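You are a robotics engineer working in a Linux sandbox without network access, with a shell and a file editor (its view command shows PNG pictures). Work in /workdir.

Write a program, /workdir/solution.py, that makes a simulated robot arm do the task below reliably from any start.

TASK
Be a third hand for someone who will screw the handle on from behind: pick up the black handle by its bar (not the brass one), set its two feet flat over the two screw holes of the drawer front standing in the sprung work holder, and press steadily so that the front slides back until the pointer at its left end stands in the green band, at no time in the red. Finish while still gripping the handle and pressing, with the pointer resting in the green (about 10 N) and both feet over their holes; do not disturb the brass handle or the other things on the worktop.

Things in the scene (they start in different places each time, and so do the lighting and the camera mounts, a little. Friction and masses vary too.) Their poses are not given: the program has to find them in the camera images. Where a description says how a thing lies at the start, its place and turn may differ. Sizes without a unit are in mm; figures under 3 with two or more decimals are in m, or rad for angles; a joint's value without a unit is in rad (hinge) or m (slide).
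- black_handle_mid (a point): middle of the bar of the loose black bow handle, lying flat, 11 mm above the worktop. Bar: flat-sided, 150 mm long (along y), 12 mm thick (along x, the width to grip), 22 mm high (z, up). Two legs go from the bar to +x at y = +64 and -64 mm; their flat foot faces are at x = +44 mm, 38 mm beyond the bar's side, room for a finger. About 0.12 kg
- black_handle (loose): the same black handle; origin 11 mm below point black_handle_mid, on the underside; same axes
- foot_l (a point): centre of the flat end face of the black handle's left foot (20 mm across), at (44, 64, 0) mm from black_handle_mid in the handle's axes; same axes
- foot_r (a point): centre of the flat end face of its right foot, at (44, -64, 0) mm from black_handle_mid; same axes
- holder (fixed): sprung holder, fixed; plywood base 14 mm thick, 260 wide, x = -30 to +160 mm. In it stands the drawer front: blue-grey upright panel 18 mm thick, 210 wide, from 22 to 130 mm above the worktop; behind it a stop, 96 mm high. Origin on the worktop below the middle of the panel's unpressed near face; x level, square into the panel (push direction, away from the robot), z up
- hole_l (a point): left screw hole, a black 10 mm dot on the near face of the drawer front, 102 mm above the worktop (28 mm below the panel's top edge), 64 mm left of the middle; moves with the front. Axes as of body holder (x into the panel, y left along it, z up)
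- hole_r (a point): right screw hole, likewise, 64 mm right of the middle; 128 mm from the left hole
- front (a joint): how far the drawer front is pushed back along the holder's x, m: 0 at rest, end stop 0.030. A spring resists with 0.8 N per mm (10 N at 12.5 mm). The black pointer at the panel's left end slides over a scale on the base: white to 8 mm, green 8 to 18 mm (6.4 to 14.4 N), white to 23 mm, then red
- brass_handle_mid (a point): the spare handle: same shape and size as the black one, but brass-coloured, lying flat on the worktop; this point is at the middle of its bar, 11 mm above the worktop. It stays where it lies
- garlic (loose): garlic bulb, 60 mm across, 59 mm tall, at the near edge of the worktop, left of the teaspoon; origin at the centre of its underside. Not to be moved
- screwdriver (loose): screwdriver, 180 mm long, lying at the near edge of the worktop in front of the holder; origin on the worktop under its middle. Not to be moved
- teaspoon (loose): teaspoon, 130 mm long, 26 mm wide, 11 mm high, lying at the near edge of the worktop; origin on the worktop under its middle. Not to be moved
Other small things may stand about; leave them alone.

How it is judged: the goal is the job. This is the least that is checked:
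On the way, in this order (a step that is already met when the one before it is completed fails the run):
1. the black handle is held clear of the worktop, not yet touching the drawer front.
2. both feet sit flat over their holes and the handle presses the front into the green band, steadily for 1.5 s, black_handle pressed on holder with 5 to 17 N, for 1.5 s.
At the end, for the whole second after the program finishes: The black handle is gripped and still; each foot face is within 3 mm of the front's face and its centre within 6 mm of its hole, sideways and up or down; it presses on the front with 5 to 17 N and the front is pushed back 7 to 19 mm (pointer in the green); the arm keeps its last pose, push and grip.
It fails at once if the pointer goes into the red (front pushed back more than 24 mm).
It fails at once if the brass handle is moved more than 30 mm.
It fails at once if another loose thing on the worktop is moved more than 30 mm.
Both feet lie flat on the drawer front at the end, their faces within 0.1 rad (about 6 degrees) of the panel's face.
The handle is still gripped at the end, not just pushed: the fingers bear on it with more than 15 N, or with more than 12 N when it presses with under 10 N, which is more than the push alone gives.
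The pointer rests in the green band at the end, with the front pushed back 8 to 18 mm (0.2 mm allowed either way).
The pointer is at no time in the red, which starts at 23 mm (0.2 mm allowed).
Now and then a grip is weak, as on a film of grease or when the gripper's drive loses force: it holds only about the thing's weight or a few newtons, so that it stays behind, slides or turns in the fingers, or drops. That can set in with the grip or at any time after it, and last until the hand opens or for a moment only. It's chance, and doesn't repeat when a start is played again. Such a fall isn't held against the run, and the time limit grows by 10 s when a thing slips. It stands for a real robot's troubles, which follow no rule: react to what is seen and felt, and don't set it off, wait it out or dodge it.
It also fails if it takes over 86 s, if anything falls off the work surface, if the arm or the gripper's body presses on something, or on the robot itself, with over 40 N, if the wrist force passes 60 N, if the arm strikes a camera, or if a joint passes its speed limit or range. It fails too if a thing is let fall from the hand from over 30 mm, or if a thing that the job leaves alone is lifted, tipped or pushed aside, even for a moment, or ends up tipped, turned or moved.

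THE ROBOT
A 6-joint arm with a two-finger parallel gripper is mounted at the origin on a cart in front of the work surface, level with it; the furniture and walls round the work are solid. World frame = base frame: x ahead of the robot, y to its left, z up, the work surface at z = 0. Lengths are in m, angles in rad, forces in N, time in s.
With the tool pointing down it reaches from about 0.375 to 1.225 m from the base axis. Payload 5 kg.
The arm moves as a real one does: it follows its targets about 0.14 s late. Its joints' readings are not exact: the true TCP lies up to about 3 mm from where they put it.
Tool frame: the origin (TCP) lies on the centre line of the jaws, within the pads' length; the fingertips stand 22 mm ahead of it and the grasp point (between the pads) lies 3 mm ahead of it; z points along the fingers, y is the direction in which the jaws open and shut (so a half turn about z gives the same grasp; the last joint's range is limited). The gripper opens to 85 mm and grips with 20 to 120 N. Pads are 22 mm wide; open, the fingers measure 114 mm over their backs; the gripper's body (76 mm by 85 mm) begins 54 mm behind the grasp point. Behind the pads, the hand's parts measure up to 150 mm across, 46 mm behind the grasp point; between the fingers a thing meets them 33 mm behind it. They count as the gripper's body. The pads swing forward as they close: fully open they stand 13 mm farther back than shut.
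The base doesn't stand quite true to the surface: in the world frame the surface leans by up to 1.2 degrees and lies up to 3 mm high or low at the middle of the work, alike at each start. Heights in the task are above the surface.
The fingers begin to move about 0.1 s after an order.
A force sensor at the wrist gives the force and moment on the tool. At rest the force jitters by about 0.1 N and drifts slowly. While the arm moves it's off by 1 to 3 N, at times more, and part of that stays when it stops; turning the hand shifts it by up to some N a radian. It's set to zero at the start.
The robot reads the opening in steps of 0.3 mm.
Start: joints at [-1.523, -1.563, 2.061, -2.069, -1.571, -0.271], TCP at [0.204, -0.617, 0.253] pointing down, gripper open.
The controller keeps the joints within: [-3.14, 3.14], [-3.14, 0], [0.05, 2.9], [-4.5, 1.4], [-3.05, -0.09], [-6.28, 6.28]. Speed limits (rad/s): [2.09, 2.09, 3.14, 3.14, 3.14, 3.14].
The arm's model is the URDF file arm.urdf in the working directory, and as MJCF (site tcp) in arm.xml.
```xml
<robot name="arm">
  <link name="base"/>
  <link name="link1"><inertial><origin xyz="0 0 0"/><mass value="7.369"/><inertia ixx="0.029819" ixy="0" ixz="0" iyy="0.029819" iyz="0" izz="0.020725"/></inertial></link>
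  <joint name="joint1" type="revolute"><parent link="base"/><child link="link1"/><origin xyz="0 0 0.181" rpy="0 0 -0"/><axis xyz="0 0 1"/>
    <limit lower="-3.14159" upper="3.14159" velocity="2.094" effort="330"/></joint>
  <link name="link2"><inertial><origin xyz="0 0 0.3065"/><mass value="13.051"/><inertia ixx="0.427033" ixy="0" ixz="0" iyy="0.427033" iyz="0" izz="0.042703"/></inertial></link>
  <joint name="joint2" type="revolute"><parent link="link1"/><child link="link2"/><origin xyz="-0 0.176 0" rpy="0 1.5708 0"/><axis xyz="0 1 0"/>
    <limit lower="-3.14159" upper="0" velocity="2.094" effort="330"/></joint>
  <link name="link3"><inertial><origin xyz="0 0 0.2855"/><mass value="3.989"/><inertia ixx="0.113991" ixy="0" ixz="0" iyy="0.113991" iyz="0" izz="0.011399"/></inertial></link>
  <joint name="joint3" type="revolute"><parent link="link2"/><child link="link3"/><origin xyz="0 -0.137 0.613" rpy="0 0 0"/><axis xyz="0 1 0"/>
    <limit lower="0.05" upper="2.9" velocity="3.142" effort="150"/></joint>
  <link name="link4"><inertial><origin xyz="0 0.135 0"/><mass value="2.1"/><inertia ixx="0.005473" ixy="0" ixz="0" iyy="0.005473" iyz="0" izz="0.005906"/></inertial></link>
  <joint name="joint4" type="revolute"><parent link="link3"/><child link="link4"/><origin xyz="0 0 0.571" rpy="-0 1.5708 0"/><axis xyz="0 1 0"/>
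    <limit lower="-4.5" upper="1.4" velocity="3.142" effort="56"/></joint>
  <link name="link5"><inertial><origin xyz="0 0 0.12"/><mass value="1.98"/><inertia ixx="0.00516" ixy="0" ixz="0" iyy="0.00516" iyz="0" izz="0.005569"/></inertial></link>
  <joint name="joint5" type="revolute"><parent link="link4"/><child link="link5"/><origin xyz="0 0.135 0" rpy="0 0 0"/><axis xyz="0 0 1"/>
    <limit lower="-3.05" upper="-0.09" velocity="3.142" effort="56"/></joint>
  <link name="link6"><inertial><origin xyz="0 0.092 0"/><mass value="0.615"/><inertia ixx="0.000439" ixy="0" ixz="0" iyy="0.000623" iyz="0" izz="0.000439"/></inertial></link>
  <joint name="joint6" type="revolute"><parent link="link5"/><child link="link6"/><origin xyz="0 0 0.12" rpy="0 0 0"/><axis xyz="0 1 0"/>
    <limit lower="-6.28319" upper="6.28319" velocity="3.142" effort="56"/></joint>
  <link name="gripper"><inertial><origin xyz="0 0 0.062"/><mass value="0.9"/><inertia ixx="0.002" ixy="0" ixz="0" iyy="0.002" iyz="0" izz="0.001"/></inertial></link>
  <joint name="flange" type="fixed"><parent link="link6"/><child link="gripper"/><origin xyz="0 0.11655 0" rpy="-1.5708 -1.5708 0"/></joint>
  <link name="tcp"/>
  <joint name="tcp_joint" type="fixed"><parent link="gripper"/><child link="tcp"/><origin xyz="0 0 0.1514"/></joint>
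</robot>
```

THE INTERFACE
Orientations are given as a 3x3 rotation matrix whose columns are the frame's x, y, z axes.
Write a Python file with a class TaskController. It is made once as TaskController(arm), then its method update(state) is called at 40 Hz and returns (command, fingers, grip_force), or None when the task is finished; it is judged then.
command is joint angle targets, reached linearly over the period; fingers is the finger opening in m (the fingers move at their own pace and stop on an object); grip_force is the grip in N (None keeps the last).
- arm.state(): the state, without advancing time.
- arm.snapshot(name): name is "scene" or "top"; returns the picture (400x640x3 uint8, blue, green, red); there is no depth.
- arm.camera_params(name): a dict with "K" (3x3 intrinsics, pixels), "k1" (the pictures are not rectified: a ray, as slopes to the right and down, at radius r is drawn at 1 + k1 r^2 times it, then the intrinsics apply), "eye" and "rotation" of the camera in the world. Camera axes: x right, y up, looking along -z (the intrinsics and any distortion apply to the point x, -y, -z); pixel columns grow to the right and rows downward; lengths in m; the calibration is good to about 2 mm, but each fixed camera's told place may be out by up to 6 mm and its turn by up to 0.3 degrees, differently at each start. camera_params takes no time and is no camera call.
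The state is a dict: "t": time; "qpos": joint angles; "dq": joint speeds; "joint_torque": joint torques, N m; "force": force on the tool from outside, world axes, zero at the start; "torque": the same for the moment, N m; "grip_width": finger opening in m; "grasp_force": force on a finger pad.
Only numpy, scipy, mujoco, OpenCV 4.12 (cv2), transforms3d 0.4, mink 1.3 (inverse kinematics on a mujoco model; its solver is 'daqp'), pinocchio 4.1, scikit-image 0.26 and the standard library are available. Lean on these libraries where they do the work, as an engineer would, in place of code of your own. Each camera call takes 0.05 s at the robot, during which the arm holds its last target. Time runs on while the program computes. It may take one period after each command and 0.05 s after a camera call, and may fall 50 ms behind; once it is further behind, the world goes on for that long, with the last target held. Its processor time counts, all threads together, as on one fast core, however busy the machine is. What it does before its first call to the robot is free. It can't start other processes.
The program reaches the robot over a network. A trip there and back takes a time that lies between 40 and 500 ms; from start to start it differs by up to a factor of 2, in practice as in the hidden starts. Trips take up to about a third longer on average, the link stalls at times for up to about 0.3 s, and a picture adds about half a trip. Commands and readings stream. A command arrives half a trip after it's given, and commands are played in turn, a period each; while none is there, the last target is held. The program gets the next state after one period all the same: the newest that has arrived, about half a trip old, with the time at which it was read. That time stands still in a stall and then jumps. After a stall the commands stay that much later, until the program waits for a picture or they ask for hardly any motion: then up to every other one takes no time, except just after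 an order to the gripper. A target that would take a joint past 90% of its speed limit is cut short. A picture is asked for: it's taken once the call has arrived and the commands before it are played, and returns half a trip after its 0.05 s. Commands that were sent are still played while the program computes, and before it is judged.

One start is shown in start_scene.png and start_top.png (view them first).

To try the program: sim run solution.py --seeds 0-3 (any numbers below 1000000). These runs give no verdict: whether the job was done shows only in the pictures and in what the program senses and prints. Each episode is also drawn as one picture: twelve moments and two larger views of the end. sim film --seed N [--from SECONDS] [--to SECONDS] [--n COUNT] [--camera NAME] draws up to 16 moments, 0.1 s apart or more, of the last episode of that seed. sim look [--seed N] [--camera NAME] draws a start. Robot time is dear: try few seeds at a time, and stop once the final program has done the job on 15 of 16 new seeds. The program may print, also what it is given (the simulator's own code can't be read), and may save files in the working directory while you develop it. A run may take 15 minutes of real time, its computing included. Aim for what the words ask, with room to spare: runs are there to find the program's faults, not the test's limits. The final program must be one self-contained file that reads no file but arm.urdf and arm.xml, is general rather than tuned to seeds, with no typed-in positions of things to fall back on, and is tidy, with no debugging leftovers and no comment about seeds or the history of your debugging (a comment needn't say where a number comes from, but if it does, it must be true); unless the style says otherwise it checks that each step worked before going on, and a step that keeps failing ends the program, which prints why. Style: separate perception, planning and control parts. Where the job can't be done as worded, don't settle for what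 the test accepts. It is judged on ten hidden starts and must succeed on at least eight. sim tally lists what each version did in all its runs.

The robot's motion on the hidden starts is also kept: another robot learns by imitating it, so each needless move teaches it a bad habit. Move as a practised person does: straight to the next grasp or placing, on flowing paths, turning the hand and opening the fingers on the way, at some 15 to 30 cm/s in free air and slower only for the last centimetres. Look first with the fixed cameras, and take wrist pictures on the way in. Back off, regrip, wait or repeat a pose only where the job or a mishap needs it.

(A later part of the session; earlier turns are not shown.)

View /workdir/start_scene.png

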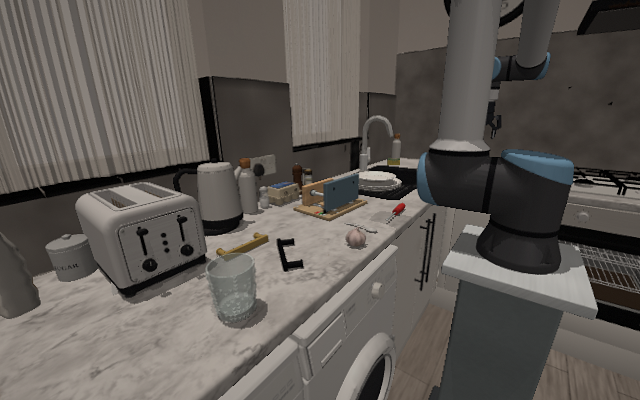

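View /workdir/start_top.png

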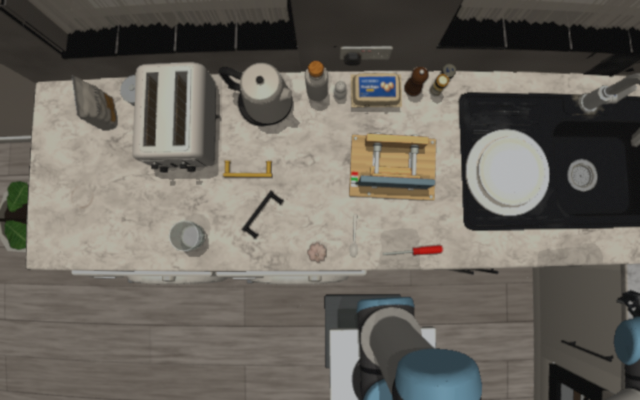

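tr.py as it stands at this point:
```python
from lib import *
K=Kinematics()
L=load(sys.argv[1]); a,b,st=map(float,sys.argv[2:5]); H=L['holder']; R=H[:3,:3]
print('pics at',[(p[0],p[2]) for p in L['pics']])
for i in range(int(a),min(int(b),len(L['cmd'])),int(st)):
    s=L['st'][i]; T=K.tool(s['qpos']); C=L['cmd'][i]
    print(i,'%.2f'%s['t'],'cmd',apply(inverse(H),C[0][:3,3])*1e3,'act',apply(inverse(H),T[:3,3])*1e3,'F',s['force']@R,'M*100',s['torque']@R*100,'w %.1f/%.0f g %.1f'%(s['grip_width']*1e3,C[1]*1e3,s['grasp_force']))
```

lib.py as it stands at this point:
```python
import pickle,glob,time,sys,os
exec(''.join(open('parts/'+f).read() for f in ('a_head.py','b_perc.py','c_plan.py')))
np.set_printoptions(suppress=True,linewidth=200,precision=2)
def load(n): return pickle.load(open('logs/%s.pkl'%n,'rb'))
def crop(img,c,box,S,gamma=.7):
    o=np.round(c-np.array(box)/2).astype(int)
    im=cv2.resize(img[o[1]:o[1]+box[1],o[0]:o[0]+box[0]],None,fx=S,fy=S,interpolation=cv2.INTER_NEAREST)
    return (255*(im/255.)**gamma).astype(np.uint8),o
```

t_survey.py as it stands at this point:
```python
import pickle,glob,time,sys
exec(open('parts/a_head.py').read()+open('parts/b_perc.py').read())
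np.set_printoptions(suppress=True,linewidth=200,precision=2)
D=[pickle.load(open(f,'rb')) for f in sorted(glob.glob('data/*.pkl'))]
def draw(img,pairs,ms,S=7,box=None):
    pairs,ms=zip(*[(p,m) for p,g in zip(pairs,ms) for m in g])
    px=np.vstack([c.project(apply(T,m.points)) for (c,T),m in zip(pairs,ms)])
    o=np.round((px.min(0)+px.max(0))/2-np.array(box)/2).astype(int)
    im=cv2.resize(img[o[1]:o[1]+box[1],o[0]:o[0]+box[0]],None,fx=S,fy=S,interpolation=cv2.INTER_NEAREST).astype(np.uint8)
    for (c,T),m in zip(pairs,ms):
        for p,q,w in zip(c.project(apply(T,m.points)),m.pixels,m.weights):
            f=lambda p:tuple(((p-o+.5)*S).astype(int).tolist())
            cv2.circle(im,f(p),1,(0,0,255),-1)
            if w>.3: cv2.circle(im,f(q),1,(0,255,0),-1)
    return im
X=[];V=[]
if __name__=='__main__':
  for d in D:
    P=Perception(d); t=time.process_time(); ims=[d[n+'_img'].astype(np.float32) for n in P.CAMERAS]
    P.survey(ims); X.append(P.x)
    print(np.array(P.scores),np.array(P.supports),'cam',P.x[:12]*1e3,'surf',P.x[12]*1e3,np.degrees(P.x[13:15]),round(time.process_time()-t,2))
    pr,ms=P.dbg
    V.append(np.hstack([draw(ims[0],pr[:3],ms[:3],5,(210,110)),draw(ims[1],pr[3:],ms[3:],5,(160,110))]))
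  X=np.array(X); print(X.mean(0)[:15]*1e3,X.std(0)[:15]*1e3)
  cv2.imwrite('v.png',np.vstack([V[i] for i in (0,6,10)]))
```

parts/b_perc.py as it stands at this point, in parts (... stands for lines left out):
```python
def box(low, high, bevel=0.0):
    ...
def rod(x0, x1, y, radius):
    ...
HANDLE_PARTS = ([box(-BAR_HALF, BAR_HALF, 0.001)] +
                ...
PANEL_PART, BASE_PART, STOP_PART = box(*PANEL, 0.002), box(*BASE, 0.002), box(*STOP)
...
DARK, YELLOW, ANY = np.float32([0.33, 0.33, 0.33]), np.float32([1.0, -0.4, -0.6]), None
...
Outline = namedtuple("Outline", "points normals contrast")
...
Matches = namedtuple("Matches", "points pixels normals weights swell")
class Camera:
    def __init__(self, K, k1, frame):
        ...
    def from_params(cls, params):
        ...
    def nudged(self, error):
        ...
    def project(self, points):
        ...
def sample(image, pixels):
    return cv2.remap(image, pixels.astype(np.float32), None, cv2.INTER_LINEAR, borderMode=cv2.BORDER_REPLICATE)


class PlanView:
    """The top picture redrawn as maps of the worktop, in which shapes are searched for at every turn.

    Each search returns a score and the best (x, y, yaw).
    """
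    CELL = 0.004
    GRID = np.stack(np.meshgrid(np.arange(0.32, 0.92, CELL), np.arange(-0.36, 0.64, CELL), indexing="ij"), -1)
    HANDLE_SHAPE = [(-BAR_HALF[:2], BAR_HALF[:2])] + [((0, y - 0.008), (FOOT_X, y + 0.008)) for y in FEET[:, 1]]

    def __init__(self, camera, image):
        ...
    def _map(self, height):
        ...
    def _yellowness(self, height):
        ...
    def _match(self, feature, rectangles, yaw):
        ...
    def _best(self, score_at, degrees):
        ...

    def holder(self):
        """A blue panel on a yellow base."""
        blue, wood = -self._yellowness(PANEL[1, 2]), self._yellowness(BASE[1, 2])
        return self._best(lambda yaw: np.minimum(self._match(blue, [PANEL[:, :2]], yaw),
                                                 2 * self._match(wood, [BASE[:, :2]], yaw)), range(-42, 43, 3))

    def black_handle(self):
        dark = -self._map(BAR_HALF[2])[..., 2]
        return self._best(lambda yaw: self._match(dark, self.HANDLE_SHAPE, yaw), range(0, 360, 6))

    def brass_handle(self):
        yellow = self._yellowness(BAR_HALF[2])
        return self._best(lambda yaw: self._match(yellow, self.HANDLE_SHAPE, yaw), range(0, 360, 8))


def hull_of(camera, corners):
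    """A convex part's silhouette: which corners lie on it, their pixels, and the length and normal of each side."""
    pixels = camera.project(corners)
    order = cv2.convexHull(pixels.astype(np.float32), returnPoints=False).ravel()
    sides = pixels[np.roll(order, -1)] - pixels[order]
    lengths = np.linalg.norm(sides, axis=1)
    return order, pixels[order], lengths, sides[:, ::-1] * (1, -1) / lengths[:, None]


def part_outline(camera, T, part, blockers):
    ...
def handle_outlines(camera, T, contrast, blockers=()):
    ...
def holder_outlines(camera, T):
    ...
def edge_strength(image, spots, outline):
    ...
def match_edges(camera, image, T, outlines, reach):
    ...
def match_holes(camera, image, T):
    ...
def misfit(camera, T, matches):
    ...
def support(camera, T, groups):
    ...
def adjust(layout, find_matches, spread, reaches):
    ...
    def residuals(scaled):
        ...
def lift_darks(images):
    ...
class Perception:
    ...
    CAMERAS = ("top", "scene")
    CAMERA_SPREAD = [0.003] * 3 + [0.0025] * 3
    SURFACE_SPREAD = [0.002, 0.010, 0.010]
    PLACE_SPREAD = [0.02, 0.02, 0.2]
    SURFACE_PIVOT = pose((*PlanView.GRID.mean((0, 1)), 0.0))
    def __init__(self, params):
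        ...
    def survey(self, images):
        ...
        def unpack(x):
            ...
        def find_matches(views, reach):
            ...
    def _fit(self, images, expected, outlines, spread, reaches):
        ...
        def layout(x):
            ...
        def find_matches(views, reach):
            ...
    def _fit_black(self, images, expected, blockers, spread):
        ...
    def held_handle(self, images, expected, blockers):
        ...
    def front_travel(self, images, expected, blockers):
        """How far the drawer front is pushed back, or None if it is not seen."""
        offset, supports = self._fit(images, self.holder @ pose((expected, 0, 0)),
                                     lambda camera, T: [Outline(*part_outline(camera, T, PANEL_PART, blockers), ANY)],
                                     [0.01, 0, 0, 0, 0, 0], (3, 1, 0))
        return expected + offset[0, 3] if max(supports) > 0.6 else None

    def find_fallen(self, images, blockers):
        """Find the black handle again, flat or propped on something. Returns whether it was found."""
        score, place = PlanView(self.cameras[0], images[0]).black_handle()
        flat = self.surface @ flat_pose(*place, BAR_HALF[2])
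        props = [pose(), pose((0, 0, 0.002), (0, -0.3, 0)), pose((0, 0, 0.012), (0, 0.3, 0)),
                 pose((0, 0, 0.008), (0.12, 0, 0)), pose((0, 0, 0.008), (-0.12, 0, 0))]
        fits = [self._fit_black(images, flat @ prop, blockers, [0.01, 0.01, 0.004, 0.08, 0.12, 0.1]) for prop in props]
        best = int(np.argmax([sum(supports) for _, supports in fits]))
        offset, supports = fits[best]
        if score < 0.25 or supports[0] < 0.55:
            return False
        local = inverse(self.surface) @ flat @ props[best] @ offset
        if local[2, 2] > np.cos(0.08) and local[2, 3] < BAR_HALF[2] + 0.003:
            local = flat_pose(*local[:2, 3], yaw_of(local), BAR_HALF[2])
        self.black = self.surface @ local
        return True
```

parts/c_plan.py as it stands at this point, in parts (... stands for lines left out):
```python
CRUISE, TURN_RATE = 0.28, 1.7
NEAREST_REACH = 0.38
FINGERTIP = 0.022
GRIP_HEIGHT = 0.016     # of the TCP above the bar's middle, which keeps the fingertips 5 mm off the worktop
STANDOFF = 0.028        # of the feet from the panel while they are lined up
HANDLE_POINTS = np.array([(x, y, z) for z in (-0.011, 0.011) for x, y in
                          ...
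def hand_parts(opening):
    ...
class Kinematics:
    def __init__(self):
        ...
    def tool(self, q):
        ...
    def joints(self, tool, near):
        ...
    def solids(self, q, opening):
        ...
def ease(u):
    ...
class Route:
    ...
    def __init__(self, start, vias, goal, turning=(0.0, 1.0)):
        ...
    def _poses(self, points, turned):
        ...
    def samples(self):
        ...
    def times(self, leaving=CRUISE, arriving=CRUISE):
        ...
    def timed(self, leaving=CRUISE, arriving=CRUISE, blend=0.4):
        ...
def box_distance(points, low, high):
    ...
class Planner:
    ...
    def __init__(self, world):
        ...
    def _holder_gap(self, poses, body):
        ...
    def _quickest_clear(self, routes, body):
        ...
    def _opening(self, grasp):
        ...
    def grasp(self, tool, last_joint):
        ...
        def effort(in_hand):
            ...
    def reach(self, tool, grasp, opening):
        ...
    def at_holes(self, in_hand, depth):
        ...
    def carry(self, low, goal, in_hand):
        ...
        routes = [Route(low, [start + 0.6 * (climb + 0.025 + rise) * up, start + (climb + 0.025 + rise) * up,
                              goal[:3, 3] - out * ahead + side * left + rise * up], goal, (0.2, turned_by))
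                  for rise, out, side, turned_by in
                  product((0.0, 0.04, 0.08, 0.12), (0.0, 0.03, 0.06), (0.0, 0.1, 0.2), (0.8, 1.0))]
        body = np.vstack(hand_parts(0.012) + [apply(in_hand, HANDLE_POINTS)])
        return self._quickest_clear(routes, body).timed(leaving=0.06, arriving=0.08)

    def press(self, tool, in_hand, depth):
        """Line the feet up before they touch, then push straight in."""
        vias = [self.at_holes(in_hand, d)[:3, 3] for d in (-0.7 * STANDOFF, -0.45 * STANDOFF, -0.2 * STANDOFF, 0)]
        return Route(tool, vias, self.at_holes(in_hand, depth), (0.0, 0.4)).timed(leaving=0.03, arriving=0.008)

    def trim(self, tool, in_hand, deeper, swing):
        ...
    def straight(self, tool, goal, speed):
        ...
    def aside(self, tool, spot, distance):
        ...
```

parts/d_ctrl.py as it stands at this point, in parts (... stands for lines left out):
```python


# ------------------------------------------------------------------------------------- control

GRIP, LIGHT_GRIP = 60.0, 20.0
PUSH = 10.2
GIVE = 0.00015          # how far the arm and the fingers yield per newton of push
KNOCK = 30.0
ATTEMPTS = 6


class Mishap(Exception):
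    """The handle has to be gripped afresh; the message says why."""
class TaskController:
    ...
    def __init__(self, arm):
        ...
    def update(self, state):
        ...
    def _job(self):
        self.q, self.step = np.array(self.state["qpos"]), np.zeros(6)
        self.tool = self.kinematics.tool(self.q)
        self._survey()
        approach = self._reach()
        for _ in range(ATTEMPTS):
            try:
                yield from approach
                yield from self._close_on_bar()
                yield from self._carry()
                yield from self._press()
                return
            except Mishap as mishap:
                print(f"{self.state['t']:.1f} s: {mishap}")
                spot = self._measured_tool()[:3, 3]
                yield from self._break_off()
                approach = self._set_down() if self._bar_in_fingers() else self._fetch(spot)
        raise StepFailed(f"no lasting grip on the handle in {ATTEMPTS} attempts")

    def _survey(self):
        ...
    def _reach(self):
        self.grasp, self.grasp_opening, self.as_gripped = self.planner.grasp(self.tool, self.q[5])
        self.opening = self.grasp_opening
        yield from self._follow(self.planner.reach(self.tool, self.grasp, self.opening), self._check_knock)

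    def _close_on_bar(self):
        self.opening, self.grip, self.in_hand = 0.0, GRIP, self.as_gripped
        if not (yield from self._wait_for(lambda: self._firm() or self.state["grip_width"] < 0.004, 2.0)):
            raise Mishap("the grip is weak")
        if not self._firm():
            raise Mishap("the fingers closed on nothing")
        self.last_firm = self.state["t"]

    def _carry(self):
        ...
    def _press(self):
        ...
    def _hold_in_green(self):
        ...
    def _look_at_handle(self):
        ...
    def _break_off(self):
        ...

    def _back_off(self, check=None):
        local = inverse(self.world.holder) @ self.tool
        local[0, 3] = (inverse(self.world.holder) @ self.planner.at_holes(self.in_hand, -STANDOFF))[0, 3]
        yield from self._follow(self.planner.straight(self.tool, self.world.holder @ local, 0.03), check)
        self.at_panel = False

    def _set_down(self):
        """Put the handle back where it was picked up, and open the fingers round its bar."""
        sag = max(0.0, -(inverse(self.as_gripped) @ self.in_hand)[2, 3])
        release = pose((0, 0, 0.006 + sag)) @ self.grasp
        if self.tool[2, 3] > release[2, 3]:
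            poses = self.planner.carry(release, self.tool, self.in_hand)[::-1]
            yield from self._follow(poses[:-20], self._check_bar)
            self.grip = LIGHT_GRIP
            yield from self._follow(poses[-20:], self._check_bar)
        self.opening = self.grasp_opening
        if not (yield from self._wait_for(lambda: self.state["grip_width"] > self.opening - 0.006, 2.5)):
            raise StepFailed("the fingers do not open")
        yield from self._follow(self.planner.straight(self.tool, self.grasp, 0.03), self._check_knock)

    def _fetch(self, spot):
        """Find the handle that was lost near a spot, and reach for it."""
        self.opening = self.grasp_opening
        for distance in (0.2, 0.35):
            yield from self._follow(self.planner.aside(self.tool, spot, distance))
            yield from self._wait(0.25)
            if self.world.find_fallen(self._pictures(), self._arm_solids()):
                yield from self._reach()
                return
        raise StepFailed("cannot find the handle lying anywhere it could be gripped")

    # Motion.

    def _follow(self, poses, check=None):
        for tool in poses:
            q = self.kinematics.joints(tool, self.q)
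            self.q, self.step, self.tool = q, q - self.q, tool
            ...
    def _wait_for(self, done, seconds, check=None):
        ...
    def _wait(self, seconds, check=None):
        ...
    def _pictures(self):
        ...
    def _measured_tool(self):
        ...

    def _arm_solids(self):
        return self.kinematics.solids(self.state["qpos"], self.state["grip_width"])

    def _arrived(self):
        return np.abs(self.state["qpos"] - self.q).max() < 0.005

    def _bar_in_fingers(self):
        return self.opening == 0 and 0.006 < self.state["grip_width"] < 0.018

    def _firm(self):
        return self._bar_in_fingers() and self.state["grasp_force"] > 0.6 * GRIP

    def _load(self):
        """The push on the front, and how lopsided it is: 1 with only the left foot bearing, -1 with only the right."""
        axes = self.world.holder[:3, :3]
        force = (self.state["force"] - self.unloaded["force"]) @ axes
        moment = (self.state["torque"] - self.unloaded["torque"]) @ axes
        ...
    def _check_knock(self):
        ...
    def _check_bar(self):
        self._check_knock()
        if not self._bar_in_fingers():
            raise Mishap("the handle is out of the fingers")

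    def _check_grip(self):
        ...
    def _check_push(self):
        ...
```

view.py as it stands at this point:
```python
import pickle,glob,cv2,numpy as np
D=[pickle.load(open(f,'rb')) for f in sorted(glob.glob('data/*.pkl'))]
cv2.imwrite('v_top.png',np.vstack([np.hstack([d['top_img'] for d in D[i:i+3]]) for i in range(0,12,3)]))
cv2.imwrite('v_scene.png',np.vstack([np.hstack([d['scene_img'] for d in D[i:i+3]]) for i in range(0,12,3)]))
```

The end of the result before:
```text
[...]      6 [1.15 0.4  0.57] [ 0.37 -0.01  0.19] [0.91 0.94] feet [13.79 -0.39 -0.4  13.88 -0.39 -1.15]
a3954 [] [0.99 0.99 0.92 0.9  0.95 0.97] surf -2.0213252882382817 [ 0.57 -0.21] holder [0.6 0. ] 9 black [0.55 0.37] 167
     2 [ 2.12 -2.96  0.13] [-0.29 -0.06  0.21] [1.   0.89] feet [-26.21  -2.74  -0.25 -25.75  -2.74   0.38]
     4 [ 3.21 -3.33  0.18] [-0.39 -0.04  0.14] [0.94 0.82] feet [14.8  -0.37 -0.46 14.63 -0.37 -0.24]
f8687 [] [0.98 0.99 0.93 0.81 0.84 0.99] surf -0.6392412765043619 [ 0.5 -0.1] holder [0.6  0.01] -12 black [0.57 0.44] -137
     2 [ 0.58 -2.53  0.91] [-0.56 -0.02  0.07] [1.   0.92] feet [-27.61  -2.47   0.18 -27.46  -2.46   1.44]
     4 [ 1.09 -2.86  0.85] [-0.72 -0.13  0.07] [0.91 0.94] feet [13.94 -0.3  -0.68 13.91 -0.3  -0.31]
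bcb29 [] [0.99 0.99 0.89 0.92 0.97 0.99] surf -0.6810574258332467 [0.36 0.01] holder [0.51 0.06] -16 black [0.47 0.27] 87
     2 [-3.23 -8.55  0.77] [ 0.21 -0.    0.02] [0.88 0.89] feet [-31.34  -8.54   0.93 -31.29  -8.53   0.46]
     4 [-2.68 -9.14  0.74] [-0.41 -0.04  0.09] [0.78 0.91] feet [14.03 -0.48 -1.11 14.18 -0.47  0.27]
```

```bash
cd /workdir; python tr.py d64b7 170 760 7 | cut -c1-170; sim film --seed 8 --from 6.5 --to 22 --n 16
```

View /workdir/v.png

```text
pics at [('top', 1), ('scene', 1), ('top', 338), ('scene', 338), ('top', 712), ('scene', 712), ('top', 783), ('scene', 783)]
170 6.01 cmd [-39.48 333.64  29.38] act [-59.47 294.26 140.22] F [1.74 0.94 0.9 ] M*100 [ 7.95 -3.41  0.2 ] w 50.0/50 g 0.0
177 6.21 cmd [-39.48 333.64  27.01] act [-44.21 323.47 100.84] F [-0.49  2.11  1.17] M*100 [13.23 -4.55  0.15] w 50.0/50 g 0.0
184 6.39 cmd [-39.48 333.64  27.  ] act [-40.21 332.02  65.76] F [ 0.32  0.49 -0.77] M*100 [ 4.3  -1.18 -1.2 ] w 50.0/0 g 0.0
191 6.56 cmd [-39.48 333.64  27.  ] act [-39.64 333.4   44.83] F [ 0.72  0.3  -0.97] M*100 [1.56 1.12 0.27] w 50.0/0 g 0.0
198 6.74 cmd [-39.48 333.64  27.  ] act [-39.58 333.6   31.71] F [ 0.76  0.48 -0.14] M*100 [ 0.92  1.52 -0.81] w 50.0/0 g 0.0
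205 6.92 cmd [-39.48 333.64  27.  ] act [-39.57 333.63  27.51] F [0.35 0.19 0.08] M*100 [-0.31  1.92 -1.76] w 50.0/0 g 0.0
212 7.07 cmd [-39.48 333.64  27.  ] act [-39.5  333.64  27.05] F [ 0.43  0.17 -0.24] M*100 [ 0.87  1.03 -0.35] w 33.0/0 g 0.0
219 7.27 cmd [-39.48 333.64  27.05] act [-39.45 333.65  27.05] F [-0.14 -0.13  1.15] M*100 [-7.79 17.9   0.2 ] w 10.6/0 g 60.2
226 7.38 cmd [-39.48 333.64  32.22] act [-39.45 333.65  27.04] F [-0.24 -0.05  1.57] M*100 [-1.4  20.64 -0.28] w 10.6/0 g 60.2
233 7.62 cmd [-39.54 333.52  49.  ] act [-39.52 333.64  26.97] F [ 0.14  0.02 -0.14] M*100 [ 0.07  5.97 -1.08] w 12.0/0 g 3.4
240 7.79 cmd [-39.54 333.52  49.  ] act [-39.52 333.64  27.09] F [ 0.53  0.27 -0.39] M*100 [ 1.69 -0.05 -0.98] w 12.0/0 g 3.3
247 7.97 cmd [-39.87 333.34  61.86] act [-39.61 333.6   31.28] F [ 0.51  0.33 -0.56] M*100 [ 4.4  -9.23  0.01] w 12.0/0 g 2.9
254 8.15 cmd [-39.87 333.34  61.86] act [-39.56 333.5   47.68] F [-0.65 -0.56  0.88] M*100 [ 0.37  2.34 -0.46] w 8.2/0 g 0.0
261 8.28 cmd [-39.87 333.34  61.86] act [-39.52 333.42  58.19] F [0.48 0.5  0.91] M*100 [-0.43  1.3  -0.95] w 0.0/0 g 0.0
268 8.49 cmd [-39.87 333.35  62.49] act [-39.79 333.36  61.73] F [ 0.35  0.37 -0.16] M*100 [-0.87  1.63 -0.28] w 0.0/50 g 0.0
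275 8.65 cmd [-39.84 333.34  76.64] act [-39.86 333.34  61.85] F [0.17 0.18 0.  ] M*100 [ 0.63  1.82 -0.1 ] w 0.0/50 g 0.0
282 8.85 cmd [-40.14 331.25 114.33] act [-39.87 333.34  61.86] F [ 0.31  0.04 -0.09] M*100 [ 0.46  0.6  -0.59] w 0.0/50 g 0.0
289 9.03 cmd [-42.55 316.85 159.04] act [-39.96 333.33  63.03] F [ 0.53 -0.22 -0.48] M*100 [ 0.18  3.   -0.62] w 20.7/50 g 0.0
296 9.15 cmd [-48.6  281.56 189.49] act [-40.   333.33  66.68] F [ 0.23 -0.2  -0.81] M*100 [ 0.66  2.13 -0.04] w 39.6/50 g 0.0
303 9.32 cmd [-56.49 235.74 203.41] act [-40.05 332.94  86.99] F [1.   0.13 0.23] M*100 [2.24 1.34 0.83] w 50.0/50 g 0.0
310 9.53 cmd [-64.75 187.86 209.04] act [-40.78 324.64 137.67] F [-0.63  2.63 -0.1 ] M*100 [12.68 -0.9  -0.99] w 50.0/50 g 0.0
317 9.70 cmd [-71.81 146.96 210.81] act [-44.59 300.69 174.04] F [-0.99  0.5   0.9 ] M*100 [12.27 -0.75  1.03] w 50.0/50 g 0.0
324 9.88 cmd [-73.39 137.81 210.99] act [-51.6  259.99 196.3 ] F [0.48 0.   1.94] M*100 [ 4.14  0.6  -1.1 ] w 50.0/50 g 0.0
331 10.07 cmd [-73.4  137.8  210.99] act [-60.91 206.53 207.  ] F [-1.11  0.17  0.08] M*100 [ 0.86  1.16 -0.48] w 50.0/50 g 0.0
338 12.09 cmd [-73.39 137.83 210.99] act [-73.4  137.8  210.99] F [0.4  0.13 0.01] M*100 [ 0.78  0.59 -0.88] w 50.0/50 g 0.0
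345 12.27 cmd [-71.23 149.79 210.63] act [-73.4  137.8  210.99] F [ 0.34 -0.03  0.04] M*100 [ 1.35  0.91 -0.88] w 50.0/50 g 0.0
352 12.43 cmd [-63.49 192.76 207.56] act [-73.4  137.8  210.99] F [0.23 0.14 0.05] M*100 [ 2.14 -0.62 -0.82] w 50.0/50 g 0.0
359 12.59 cmd [-54.98 240.08 198.86] act [-73.36 138.05 210.98] F [ 0.48 -0.29  0.06] M*100 [-3.34  0.39 -0.8 ] w 50.0/50 g 0.0
366 12.79 cmd [-47.05 284.37 180.72] act [-71.23 149.03 210.61] F [ 0.43 -2.12  1.03] M*100 [-21.03   4.2   -0.14] w 50.0/50 g 0.0
373 12.95 cmd [-41.05 318.08 147.89] act [-64.99 181.94 208.42] F [ 0.46 -0.64  0.15] M*100 [-4.6   1.88 -0.71] w 50.0/50 g 0.0
380 13.11 cmd [-38.64 331.78 103.43] act [-57.35 223.52 202.19] F [ 1.31  0.35 -0.48] M*100 [ 1.62  1.12 -0.75] w 50.0/50 g 0.0
387 13.32 cmd [-38.27 333.96  66.67] act [-47.68 276.84 183.43] F [1.33 2.73 0.89] M*100 [ 5.88  0.55 -0.8 ] w 50.0/50 g 0.0
394 13.48 cmd [-38.24 334.15  44.39] act [-41.6  310.64 154.72] F [-0.63  0.06  1.13] M*100 [13.46 -0.92  0.48] w 50.0/50 g 0.0
401 13.66 cmd [-38.24 334.17  31.48] act [-38.63 328.65 112.63] F [0.58 1.33 0.14] M*100 [ 9.46 -0.75 -0.57] w 50.0/50 g 0.0
408 13.82 cmd [-38.24 334.17  27.12] act [-38.22 333.15  77.31] F [ 1.3   0.38 -0.29] M*100 [2.   1.36 0.92] w 50.0/50 g 0.0
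415 14.01 cmd [-38.24 334.17  27.  ] act [-38.27 334.05  49.07] F [0.24 0.78 0.32] M*100 [ 1.22  2.35 -1.14] w 50.0/0 g 0.0
422 14.19 cmd [-38.24 334.17  27.  ] act [-38.31 334.14  33.83] F [ 0.31  0.13 -0.  ] M*100 [0.23 0.1  0.84] w 50.0/0 g 0.0
429 14.35 cmd [-38.24 334.17  27.  ] act [-38.35 334.14  28.17] F [0.3  0.35 0.  ] M*100 [0.63 1.48 0.24] w 50.0/0 g 0.0
436 14.54 cmd [-38.24 334.17  27.  ] act [-38.27 334.16  27.06] F [ 0.4   0.26 -0.09] M*100 [ 0.43  1.17 -1.04] w 39.3/0 g 0.0
443 14.69 cmd [-38.24 334.17  27.  ] act [-38.25 334.17  27.  ] F [ 0.54 -0.06 -0.06] M*100 [ 0.93  1.37 -1.22] w 16.7/0 g 0.0
450 14.89 cmd [-38.24 334.17  27.82] act [-38.22 334.17  27.04] F [-0.18 -0.07  1.32] M*100 [-2.78 20.07 -0.02] w 10.6/0 g 60.5
457 15.06 cmd [-38.25 334.14  39.07] act [-38.3  334.16  26.96] F [ 0.3   0.17 -0.95] M*100 [-0.15  2.2  -0.34] w 11.7/0 g 13.0
464 15.20 cmd [-38.25 334.14  39.07] act [-38.31 334.16  26.95] F [ 0.36 -0.01 -0.94] M*100 [ 0.    2.12 -0.93] w 11.7/0 g 12.2
471 15.41 cmd [-38.4 334.1  48.3] act [-38.38 334.15  27.73] F [ 0.56  0.39 -1.79] M*100 [-1.34  2.41 -0.02] w 11.7/0 g 12.2
478 15.57 cmd [-38.4 334.1  48.3] act [-38.44 334.09  35.28] F [-0.13  1.03 -1.47] M*100 [-0.08  3.4  -0.2 ] w 11.7/0 g 12.2
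485 15.77 cmd [-38.4 334.1  48.3] act [-38.27 334.13  46.27] F [ 0.98 -0.81 -1.37] M*100 [-0.92  1.32 -0.32] w 11.7/0 g 12.2
492 15.88 cmd [-38.39 334.1   48.89] act [-38.36 334.12  47.9 ] F [ 0.56 -0.18 -0.78] M*100 [-0.27  2.09  0.09] w 11.7/0 g 12.2
499 16.11 cmd [-38.31 334.15  55.84] act [-38.46 334.1   48.23] F [ 0.49  0.17 -1.08] M*100 [-0.    2.28 -0.52] w 11.7/0 g 12.2
506 16.29 cmd [-38.23 334.2   46.67] act [-38.47 334.1   48.24] F [ 0.46  0.09 -1.22] M*100 [-0.71  0.93 -0.06] w 11.7/0 g 12.2
513 16.41 cmd [-38.22 334.21  34.36] act [-38.51 334.09  48.54] F [ 0.24  0.14 -1.58] M*100 [-0.52  1.71  0.51] w 11.7/0 g 12.2
520 16.60 cmd [-38.22 334.21  33.  ] act [-38.44 334.12  53.19] F [ 0.12 -0.22 -0.95] M*100 [-1.3   2.94 -0.85] w 11.5/50 g 24.0
527 16.76 cmd [-38.22 334.21  33.  ] act [-38.06 334.25  52.63] F [0.51 0.49 0.37] M*100 [-0.96  1.34 -0.27] w 11.5/50 g 24.1
534 16.99 cmd [-38.22 334.21  33.  ] act [-38.38 334.19  36.75] F [ 0.47 -0.06 -1.53] M*100 [0.73 1.91 0.88] w 11.5/50 g 24.1
541 17.14 cmd [-38.22 334.21  33.  ] act [-38.39 334.18  33.42] F [ 0.53  0.54 -0.9 ] M*100 [-0.43  2.09 -0.61] w 11.5/50 g 24.1
548 17.28 cmd [-38.22 334.21  33.  ] act [-38.25 334.2   33.04] F [0.37 0.34 0.08] M*100 [ 0.81  2.21 -0.19] w 29.8/50 g 0.0
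555 17.49 cmd [-38.22 334.21  32.82] act [-38.22 334.2   33.  ] F [0.42 0.16 0.1 ] M*100 [0.43 1.51 0.51] w 50.0/50 g 0.0
562 17.60 cmd [-38.23 334.18  29.62] act [-38.23 334.2   33.  ] F [ 0.22  0.21 -0.03] M*100 [0.92 0.63 0.75] w 50.0/50 g 0.0
569 17.82 cmd [-38.24 334.17  27.07] act [-38.22 334.21  33.  ] F [0.15 0.32 0.04] M*100 [0.18 2.01 0.53] w 50.0/50 g 0.0
576 18.02 cmd [-38.24 334.17  27.  ] act [-38.21 334.21  32.96] F [0.27 0.28 0.1 ] M*100 [0.46 1.88 0.02] w 50.0/0 g 0.0
583 18.19 cmd [-38.24 334.17  27.  ] act [-38.18 334.2   31.35] F [-0.19 -0.17  0.08] M*100 [0.55 0.54 0.47] w 50.0/0 g 0.0
590 18.35 cmd [-38.24 334.17  27.  ] act [-38.25 334.17  28.28] F [-0.02  0.24  0.16] M*100 [-0.29  1.75 -0.84] w 50.0/0 g 0.0
597 18.57 cmd [-38.24 334.17  27.  ] act [-38.26 334.17  27.06] F [ 0.45  0.05 -0.08] M*100 [0.95 0.47 0.02] w 42.9/0 g 0.0
604 18.69 cmd [-38.24 334.17  27.  ] act [-38.25 334.17  27.01] F [ 0.47  0.02 -0.04] M*100 [-0.52  0.64 -0.81] w 24.3/0 g 0.0
611 18.86 cmd [-38.24 334.17  27.17] act [-38.04 334.2   27.19] F [-1.1   0.33  5.05] M*100 [ 3.77 33.6  -1.62] w 10.6/0 g 59.8
618 19.01 cmd [-38.24 334.16  34.16] act [-38.05 334.2   27.19] F [-1.2   0.42  5.08] M*100 [ 5.46 36.04 -1.1 ] w 10.6/0 g 59.8
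625 19.24 cmd [-38.4  333.83  57.46] act [-38.04 334.2   27.19] F [-1.23  0.48  5.22] M*100 [ 5.32 36.88 -2.63] w 10.6/0 g 59.8
632 19.41 cmd [-41.59 327.11  96.77] act [-38.19 334.18  27.3 ] F [ 0.16  0.34 -0.64] M*100 [-0.2   2.48 -0.45] w 10.6/0 g 59.1
639 19.56 cmd [-56.07 295.78 122.28] act [-38.45 334.12  31.15] F [ 0.14 -0.28 -1.87] M*100 [-0.62  4.08 -0.08] w 10.6/0 g 59.1
646 19.79 cmd [-72.28 250.31 124.51] act [-38.5  333.94  49.41] F [-0.28 -0.23 -2.45] M*100 [ 1.34  1.52 -0.9 ] w 10.6/0 g 59.1
653 19.97 cmd [-81.08 202.3  122.53] act [-39.98 330.26  81.23] F [ 0.55  0.78 -0.56] M*100 [15.67 -5.16 -0.76] w 10.6/0 g 59.1
660 20.14 cmd [-84.01 153.48 120.58] act [-49.56 308.48 113.69] F [0.29 2.62 0.81] M*100 [15.08 -4.15 -0.8 ] w 10.6/0 g 59.1
667 20.32 cmd [-82.94 104.56 119.18] act [-65.69 267.72 123.74] F [-0.33 -0.86  1.13] M*100 [3.16 6.62 0.46] w 10.6/0 g 59.1
674 20.45 cmd [-79.33  58.47 118.37] act [-75.16 232.34 123.65] F [-2.2   2.32 -1.62] M*100 [1.05 7.07 0.32] w 10.6/0 g 59.0
681 20.52 cmd [-75.59  25.86 118.08] act [-78.74 211.87 122.88] F [-1.58  1.26 -2.52] M*100 [0.19 6.24 1.33] w 10.6/0 g 59.0
688 20.81 cmd [-72.99   6.84 118.01] act [-83.14 133.26 119.94] F [-0.58  0.83 -1.38] M*100 [-1.28  3.87 -0.78] w 10.6/0 g 59.0
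695 20.93 cmd [-72.03   0.2  118.  ] act [-82.47 106.29 119.27] F [ 0.44 -1.57 -1.33] M*100 [-34.48  -1.09  -0.11] w 10.6/0 g 59.0
702 21.15 cmd [-72.  -0. 118.] act [-80.35  72.45 118.48] F [-0.06 -0.18 -0.7 ] M*100 [0.39 2.44 0.91] w 10.6/0 g 59.0
709 21.36 cmd [-72.  -0. 118.] act [-76.01  31.47 118.11] F [-1.28  0.9  -1.68] M*100 [-9.75  1.88  0.47] w 10.6/0 g 59.0
716 22.77 cmd [-71.63  -0.04 117.95] act [-72.06   0.04 117.93] F [-0.03  0.33 -0.84] M*100 [-0.42  0.83  0.58] w 10.6/0 g 59.0
723 22.94 cmd [-66.47  -0.5  117.44] act [-72.06   0.04 117.93] F [-0.03  0.29 -0.7 ] M*100 [-0.13  1.25 -0.53] w 10.6/0 g 59.0
730 23.10 cmd [-54.9   -0.86 117.03] act [-72.06   0.04 117.93] F [-0.13  0.22 -0.7 ] M*100 [-0.55  1.82  0.21] w 10.6/0 g 59.0
737 23.26 cmd [-44.18  -0.88 117.01] act [-71.69   0.04 117.88] F [-0.2   0.34 -0.76] M*100 [-0.42  3.44 -0.29] w 10.6/0 g 59.0
744 23.47 cmd [-37.72  -0.88 117.01] act [-67.45  -0.35 117.46] F [-0.45  0.19 -0.91] M*100 [0.38 7.5  0.55] w 10.6/0 g 59.0
751 23.62 cmd [-33.94  -0.88 117.01] act [-58.95  -0.72 117.06] F [-0.6   0.31 -1.27] M*100 [-1.7   3.65  0.26] w 10.6/0 g 59.0
758 23.82 cmd [-31.75  -0.88 117.01] act [-46.9   -0.88 117.03] F [ 1.15 -0.49 -1.18] M*100 [ 0.21 -0.86  0.12] w 10.6/0 g 59.0
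picture: /workdir/pics/part_0_8.png
```

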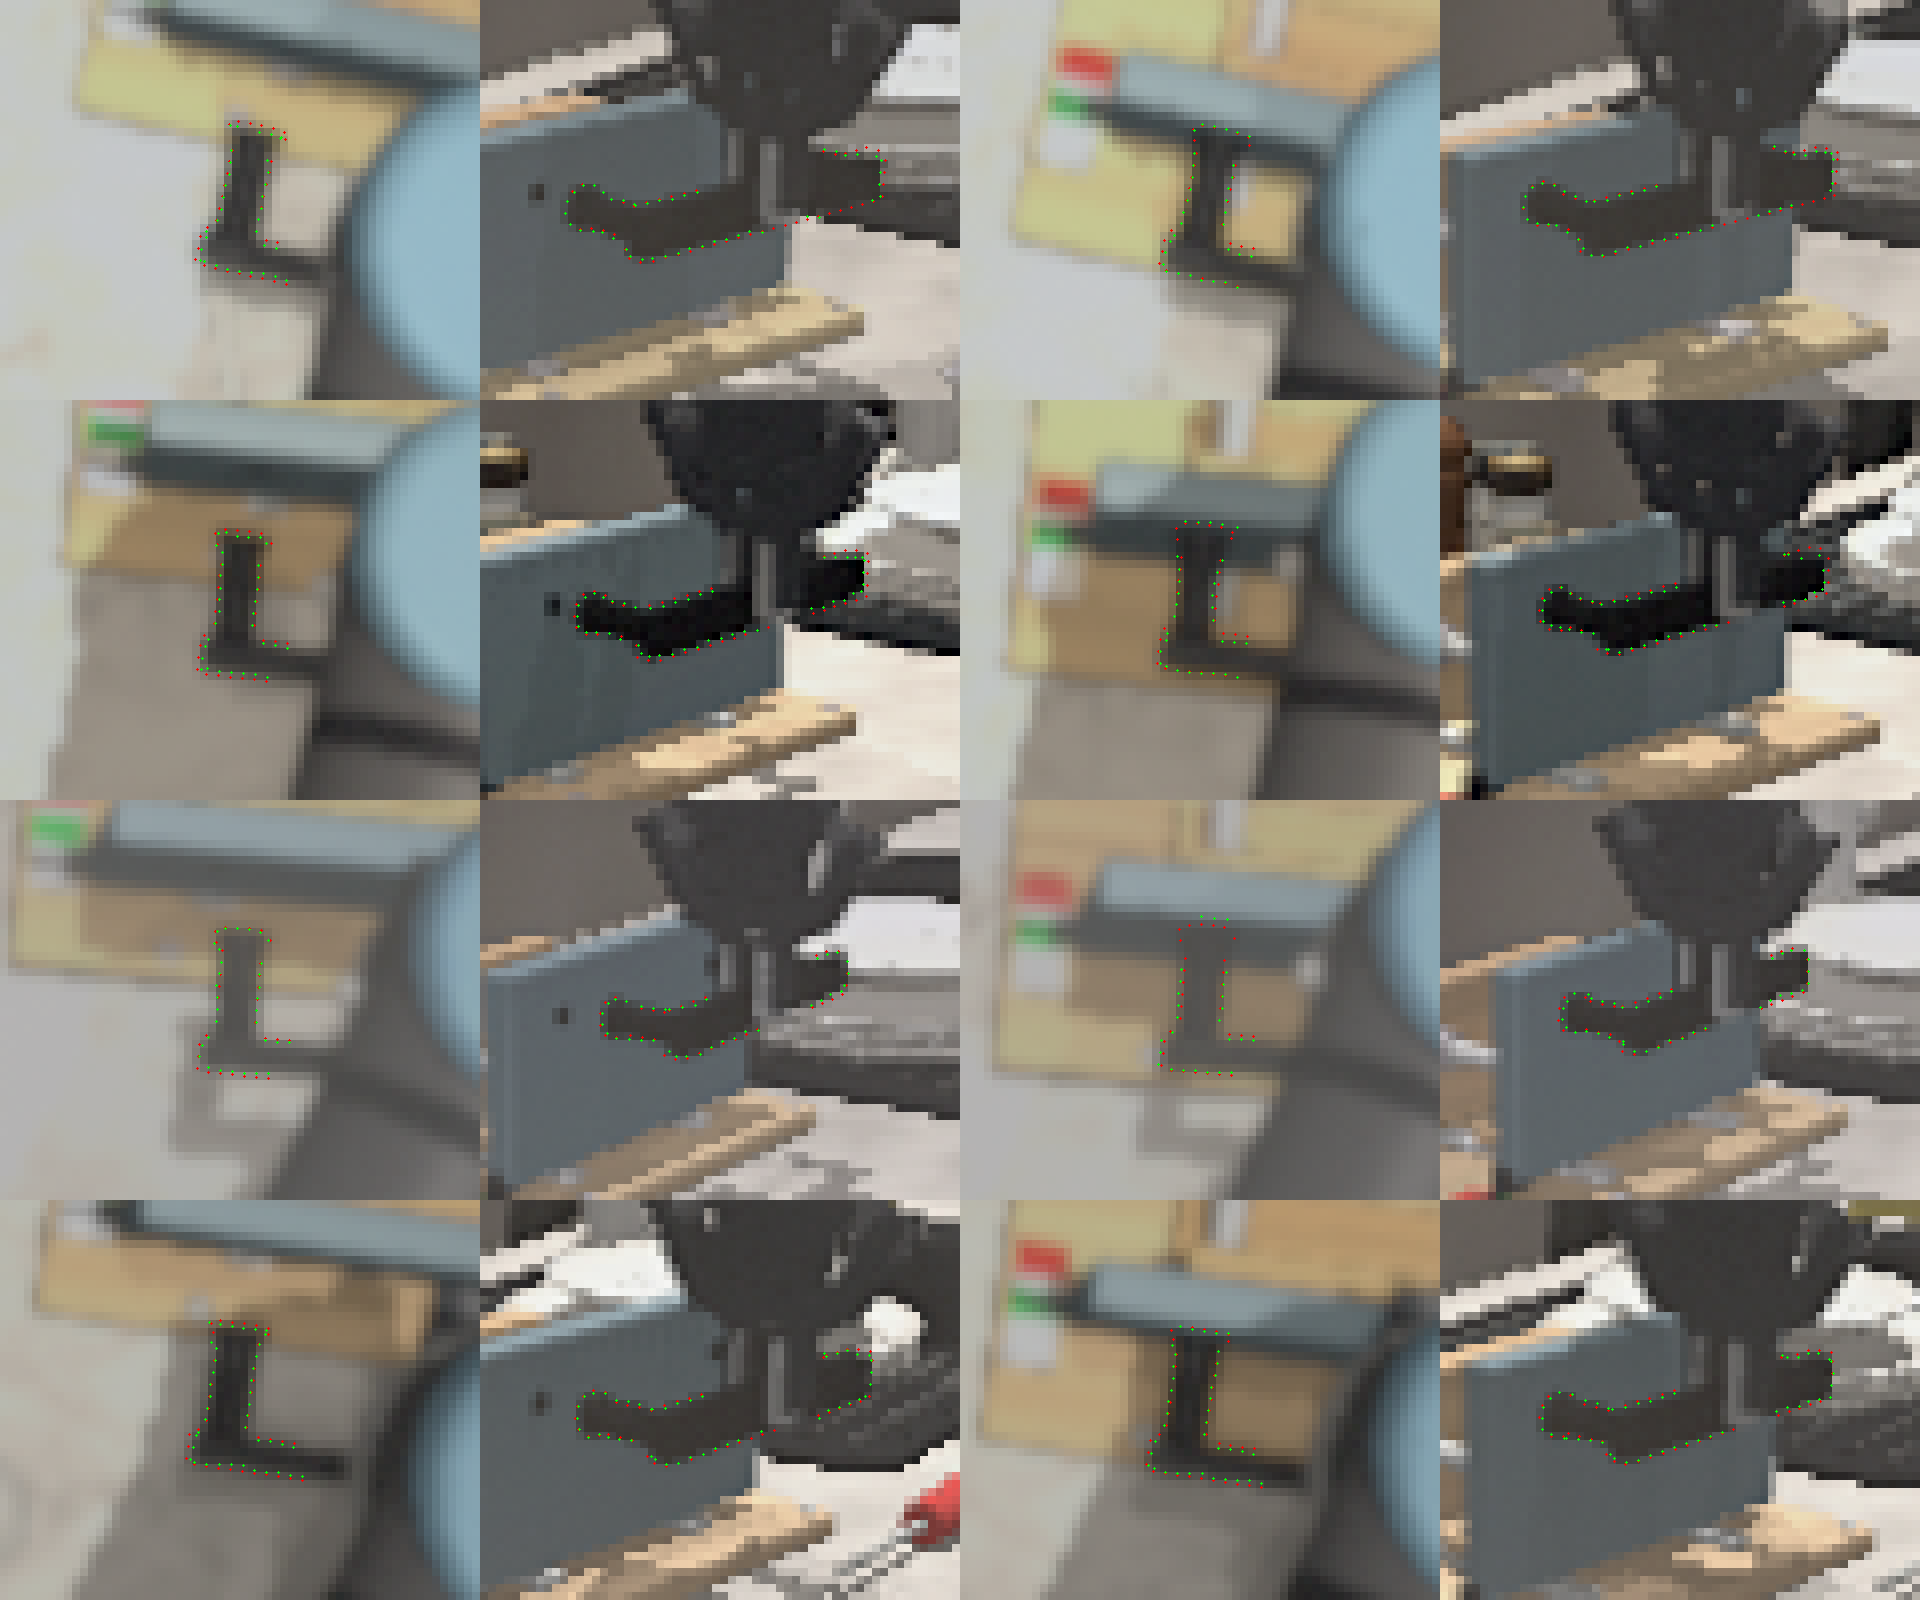

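```bash
cd /workdir; python - <<'E'
s=open('parts/b_perc.py').read()
s=s.replace('''    def find_fallen(self''','''    def left_behind(self, images, blockers):
        """Whether the black handle still lies where it was last found. The hand may hide it from above."""
        offset, supports = self._fit_black(images, self.black, blockers, [0.01, 0.01, 0, 0, 0, 0.1])
        return supports[1] > 0.65 and np.linalg.norm(offset[:3, 3]) < 0.005 and abs(yaw_of(offset)) < 0.08

    def find_fallen(self''')
open('parts/b_perc.py','w').write(s)
s=open('parts/c_plan.py').read()
s=s.replace('''    def press(self, tool''','''    def back_down(self, tool, low, in_hand):
        """The way back from part of a carry."""
        if np.linalg.norm(tool[:2, 3] - low[:2, 3]) < 0.06:
            return Route(tool, [(*low[:2, 3], tool[2, 3])] * 2, low, (0.0, 0.5)).timed(arriving=0.04)
        return self.carry(low, tool, in_hand)[::-1]

    def press(self, tool''')
open('parts/c_plan.py','w').write(s)
s=open('parts/d_ctrl.py').read()
s=s.replace("PUSH = 10.2\nGIVE = 0.00015 ","PUSH = 10.0\nGIVE = 0.0001  ")
s=s.replace("self._set_down() if self._bar_in_fingers() else","self._set_down() if self._holding() else")
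a=s.index("    def _set_down"); b=s.index("        for distance in (0.2")
s=s[:a]+'''    def _set_down(self):
        """Put the handle back where it was picked up, and open the fingers round its bar."""
        sag = max(0.0, -(inverse(self.as_gripped) @ self.in_hand)[2, 3])
        release = pose((0, 0, 0.006 + sag)) @ self.grasp
        if self.tool[2, 3] > release[2, 3]:
            poses = self.planner.back_down(self.tool, release, self.in_hand)
            yield from self._follow(poses[:-30], self._check_holding)
            self.grip = LIGHT_GRIP    # lets the bar slide level should one end land first
            yield from self._follow(poses[-30:], self._check_holding)
        yield from self._open()
        yield from self._follow(self.planner.straight(self.tool, self.grasp, 0.03), self._check_knock)

    def _open(self):
        self.opening = self.grasp_opening
        if not (yield from self._wait_for(lambda: self.state["grip_width"] > self.opening - 0.006, 2.5)):
            raise StepFailed("the fingers do not open")

    def _fetch(self, spot):
        """Find the handle that was lost near a spot, and reach for it."""
        if np.linalg.norm(spot - self.grasp[:3, 3]) < 0.06:
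            yield from self._open()
            if self.world.left_behind(self._pictures(), self._arm_solids()):
                yield from self._follow(self.planner.back_down(self.tool, self.grasp, self.in_hand), self._check_knock)
                return
        self.opening = self.grasp_opening
'''+s[b:]
s=s.replace("self.opening = self.grasp_opening\n        yield from self._follow(self.planner.reach","self.opening, self.in_hand = self.grasp_opening, self.as_gripped\n        yield from self._follow(self.planner.reach")
s=s.replace('''    def _bar_in_fingers(self):
        return self.opening == 0 and 0.006 < self.state["grip_width"] < 0.018

    def _firm(self):
        return self._bar_in_fingers() and self.state["grasp_force"] > 0.6 * GRIP
''','''    def _holding(self):
        return self.opening == 0 and self.state["grip_width"] > 0.005

    def _firm(self):
        return 0.008 < self.state["grip_width"] < 0.014 and self.state["grasp_force"] > 0.6 * GRIP
''')
s=s.replace("_check_bar","_check_holding").replace("if not self._bar_in_fingers():","if not self._holding():")
s=s.replace('''self._firm() or self.state["grip_width"] < 0.004, 2.0''','''self._firm() or not self._holding(), 2.0''')
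open('parts/d_ctrl.py','w').write(s)
E
cat > t_margin.py <<'E'
from lib import *
def best(self,score_at,degrees):
    S=np.array([score_at(y) for y in np.radians(degrees)]); m=S.max(0); i=np.unravel_index(m.argmax(),m.shape)
    far=np.linalg.norm(self.GRID-self.GRID[i],axis=-1)>.11; j=np.unravel_index((m*far).argmax(),m.shape)
    return np.array([m[i],m[j],*self.GRID[j]])
PlanView._best=best
Ds=[pickle.load(open(f,'rb')) for f in sorted(glob.glob('data/*.pkl'))]
for d in Ds:
    p=PlanView(Camera.from_params(d['top']),d['top_img'].astype(np.float32)); print(p.holder(),p.black_handle(),p.brass_handle())
E
python t_margin.py
```

```text
[ 0.51  0.19  0.55 -0.01] [ 1.1   0.7   0.45 -0.31] [0.34 0.25 0.54 0.12]
[0.45 0.19 0.52 0.06] [ 1.01  0.7   0.63 -0.26] [ 0.37  0.24  0.52 -0.08]
[0.49 0.19 0.52 0.05] [ 0.87  0.72  0.64 -0.26] [ 0.37  0.25  0.57 -0.09]
[0.43 0.18 0.54 0.1 ] [ 1.01  0.69  0.46 -0.32] [ 0.38  0.23  0.55 -0.04]
[ 0.45  0.19  0.52 -0.08] [ 0.96  0.74  0.63 -0.25] [ 0.39  0.24  0.57 -0.02]
[ 0.31  0.15  0.6  -0.08] [ 0.89  0.71  0.45 -0.32] [ 0.36  0.23  0.58 -0.03]
[ 0.32  0.13  0.61 -0.19] [ 0.66  0.48  0.32 -0.28] [ 0.38  0.19  0.66 -0.14]
[ 0.35  0.13  0.63 -0.1 ] [ 0.97  0.75  0.64 -0.25] [ 0.37  0.23  0.65 -0.02]
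[0.38 0.18 0.57 0.08] [ 0.93  0.73  0.63 -0.26] [0.38 0.22 0.58 0.02]
[ 0.49  0.2   0.46 -0.14] [ 0.92  0.73  0.46 -0.32] [ 0.38  0.25  0.51 -0.06]
[0.41 0.17 0.53 0.17] [ 1.1   0.72  0.63 -0.26] [0.41 0.24 0.53 0.02]
[ 0.35  0.13  0.57 -0.09] [ 0.71  0.69  0.64 -0.25] [ 0.37  0.21  0.63 -0.02]
```

```bash
cd /workdir; python - <<'E'
s=open('parts/b_perc.py').read()
a=s.index("    def black_handle(self)"); b=s.index("def hull_of")
s=s[:a]+'''    def _handle(self, feature):
        """A thin bow in which the feature stands out along the bar as well as along the legs."""
        thin = cv2.morphologyEx(feature, cv2.MORPH_TOPHAT, cv2.getStructuringElement(cv2.MORPH_ELLIPSE, (9, 9)))
        thin = np.minimum(thin, 1.0)
        return self._best(lambda yaw: np.minimum(self._match(thin, self.BAR_SHAPE, yaw),
                                                 self._match(thin, self.LEGS_SHAPE, yaw)), range(0, 360, 6))

    def black_handle(self):
        return self._handle(-self._map(BAR_HALF[2])[..., 2])

    def brass_handle(self):
        return self._handle(self._yellowness(BAR_HALF[2]))


'''+s[b:]
s=s.replace('''    HANDLE_SHAPE = [(-BAR_HALF[:2], BAR_HALF[:2])] + [((0, y - 0.008), (FOOT_X, y + 0.008)) for y in FEET[:, 1]]
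''','''    BAR_SHAPE = [(-BAR_HALF[:2], BAR_HALF[:2])]
    LEGS_SHAPE = [((0.012, y - 0.008), (FOOT_X, y + 0.008)) for y in FEET[:, 1]]
''')
open('parts/b_perc.py','w').write(s)
E
OMP_NUM_THREADS=1 python t_margin.py; cat > t_time.py <<'E'
from lib import *
cv2.setNumThreads(1)
d=pickle.load(open(sorted(glob.glob('data/*.pkl'))[0],'rb'))
import cProfile,pstats
P=Perception(d); ims=[d[n+'_img'].astype(np.float32) for n in P.CAMERAS]
cProfile.run('P.survey(ims)','prof'); pstats.Stats('prof').sort_stats('cumtime').print_stats(14)
E
OMP_NUM_THREADS=1 python t_time.py | tail -22
```

```text
[ 0.51  0.19  0.55 -0.01] [0.63 0.34 0.92 0.06] [ 0.31  0.15  0.89 -0.06]
[0.45 0.19 0.52 0.06] [ 0.63  0.32  0.9  -0.05] [ 0.3   0.13  0.88 -0.06]
[0.49 0.19 0.52 0.05] [0.64 0.3  0.87 0.01] [ 0.29  0.14  0.89 -0.07]
[0.43 0.18 0.54 0.1 ] [ 0.64  0.33  0.9  -0.04] [ 0.32  0.11  0.88 -0.06]
[ 0.45  0.19  0.52 -0.08] [ 0.65  0.38  0.92 -0.04] [ 0.32  0.16  0.9  -0.06]
[ 0.31  0.15  0.6  -0.08] [0.61 0.3  0.87 0.02] [ 0.28  0.14  0.9  -0.06]
[ 0.32  0.13  0.61 -0.19] [ 0.53  0.3   0.9  -0.05] [ 0.29  0.11  0.88 -0.06]
[ 0.35  0.13  0.63 -0.1 ] [ 0.64  0.34  0.9  -0.04] [ 0.29  0.13  0.88 -0.06]
[0.38 0.18 0.57 0.08] [0.68 0.28 0.88 0.42] [ 0.3   0.13  0.89 -0.07]
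[ 0.49  0.2   0.46 -0.14] [ 0.63  0.33  0.9  -0.04] [ 0.29  0.11  0.89 -0.06]
[0.41 0.17 0.53 0.17] [ 0.66  0.36  0.92 -0.05] [ 0.32  0.15  0.9  -0.06]
[ 0.35  0.13  0.57 -0.09] [ 0.56  0.26  0.62 -0.25] [ 0.28  0.15  0.89 -0.06]
         101553 function calls (100893 primitive calls) in 0.851 seconds

   Ordered by: cumulative time
   List reduced from 245 to 14 due to restriction <14>

   ncalls  tottime  percall  cumtime  percall filename:lineno(function)
        1    0.000    0.000    0.851    0.851 {built-in method builtins.exec}
        1    0.000    0.000    0.851    0.851 <string>:1(<module>)
        1    0.000    0.000    0.851    0.851 <string>:310(survey)
        3    0.001    0.000    0.718    0.239 <string>:153(_best)
      298    0.021    0.000    0.713    0.002 <string>:144(_match)
      298    0.631    0.002    0.631    0.002 {filter2D}
        2    0.000    0.000    0.596    0.298 <string>:165(_handle)
      120    0.001    0.000    0.592    0.005 <string>:169(<lambda>)
        1    0.000    0.000    0.301    0.301 <string>:172(black_handle)
        1    0.000    0.000    0.300    0.300 <string>:175(brass_handle)
        1    0.000    0.000    0.127    0.127 <string>:159(holder)
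       29    0.000    0.000    0.122    0.004 <string>:162(<lambda>)
        1    0.001    0.001    0.118    0.118 <string>:265(adjust)
        5    0.000    0.000    0.061    0.012 <string>:322(find_matches)
```

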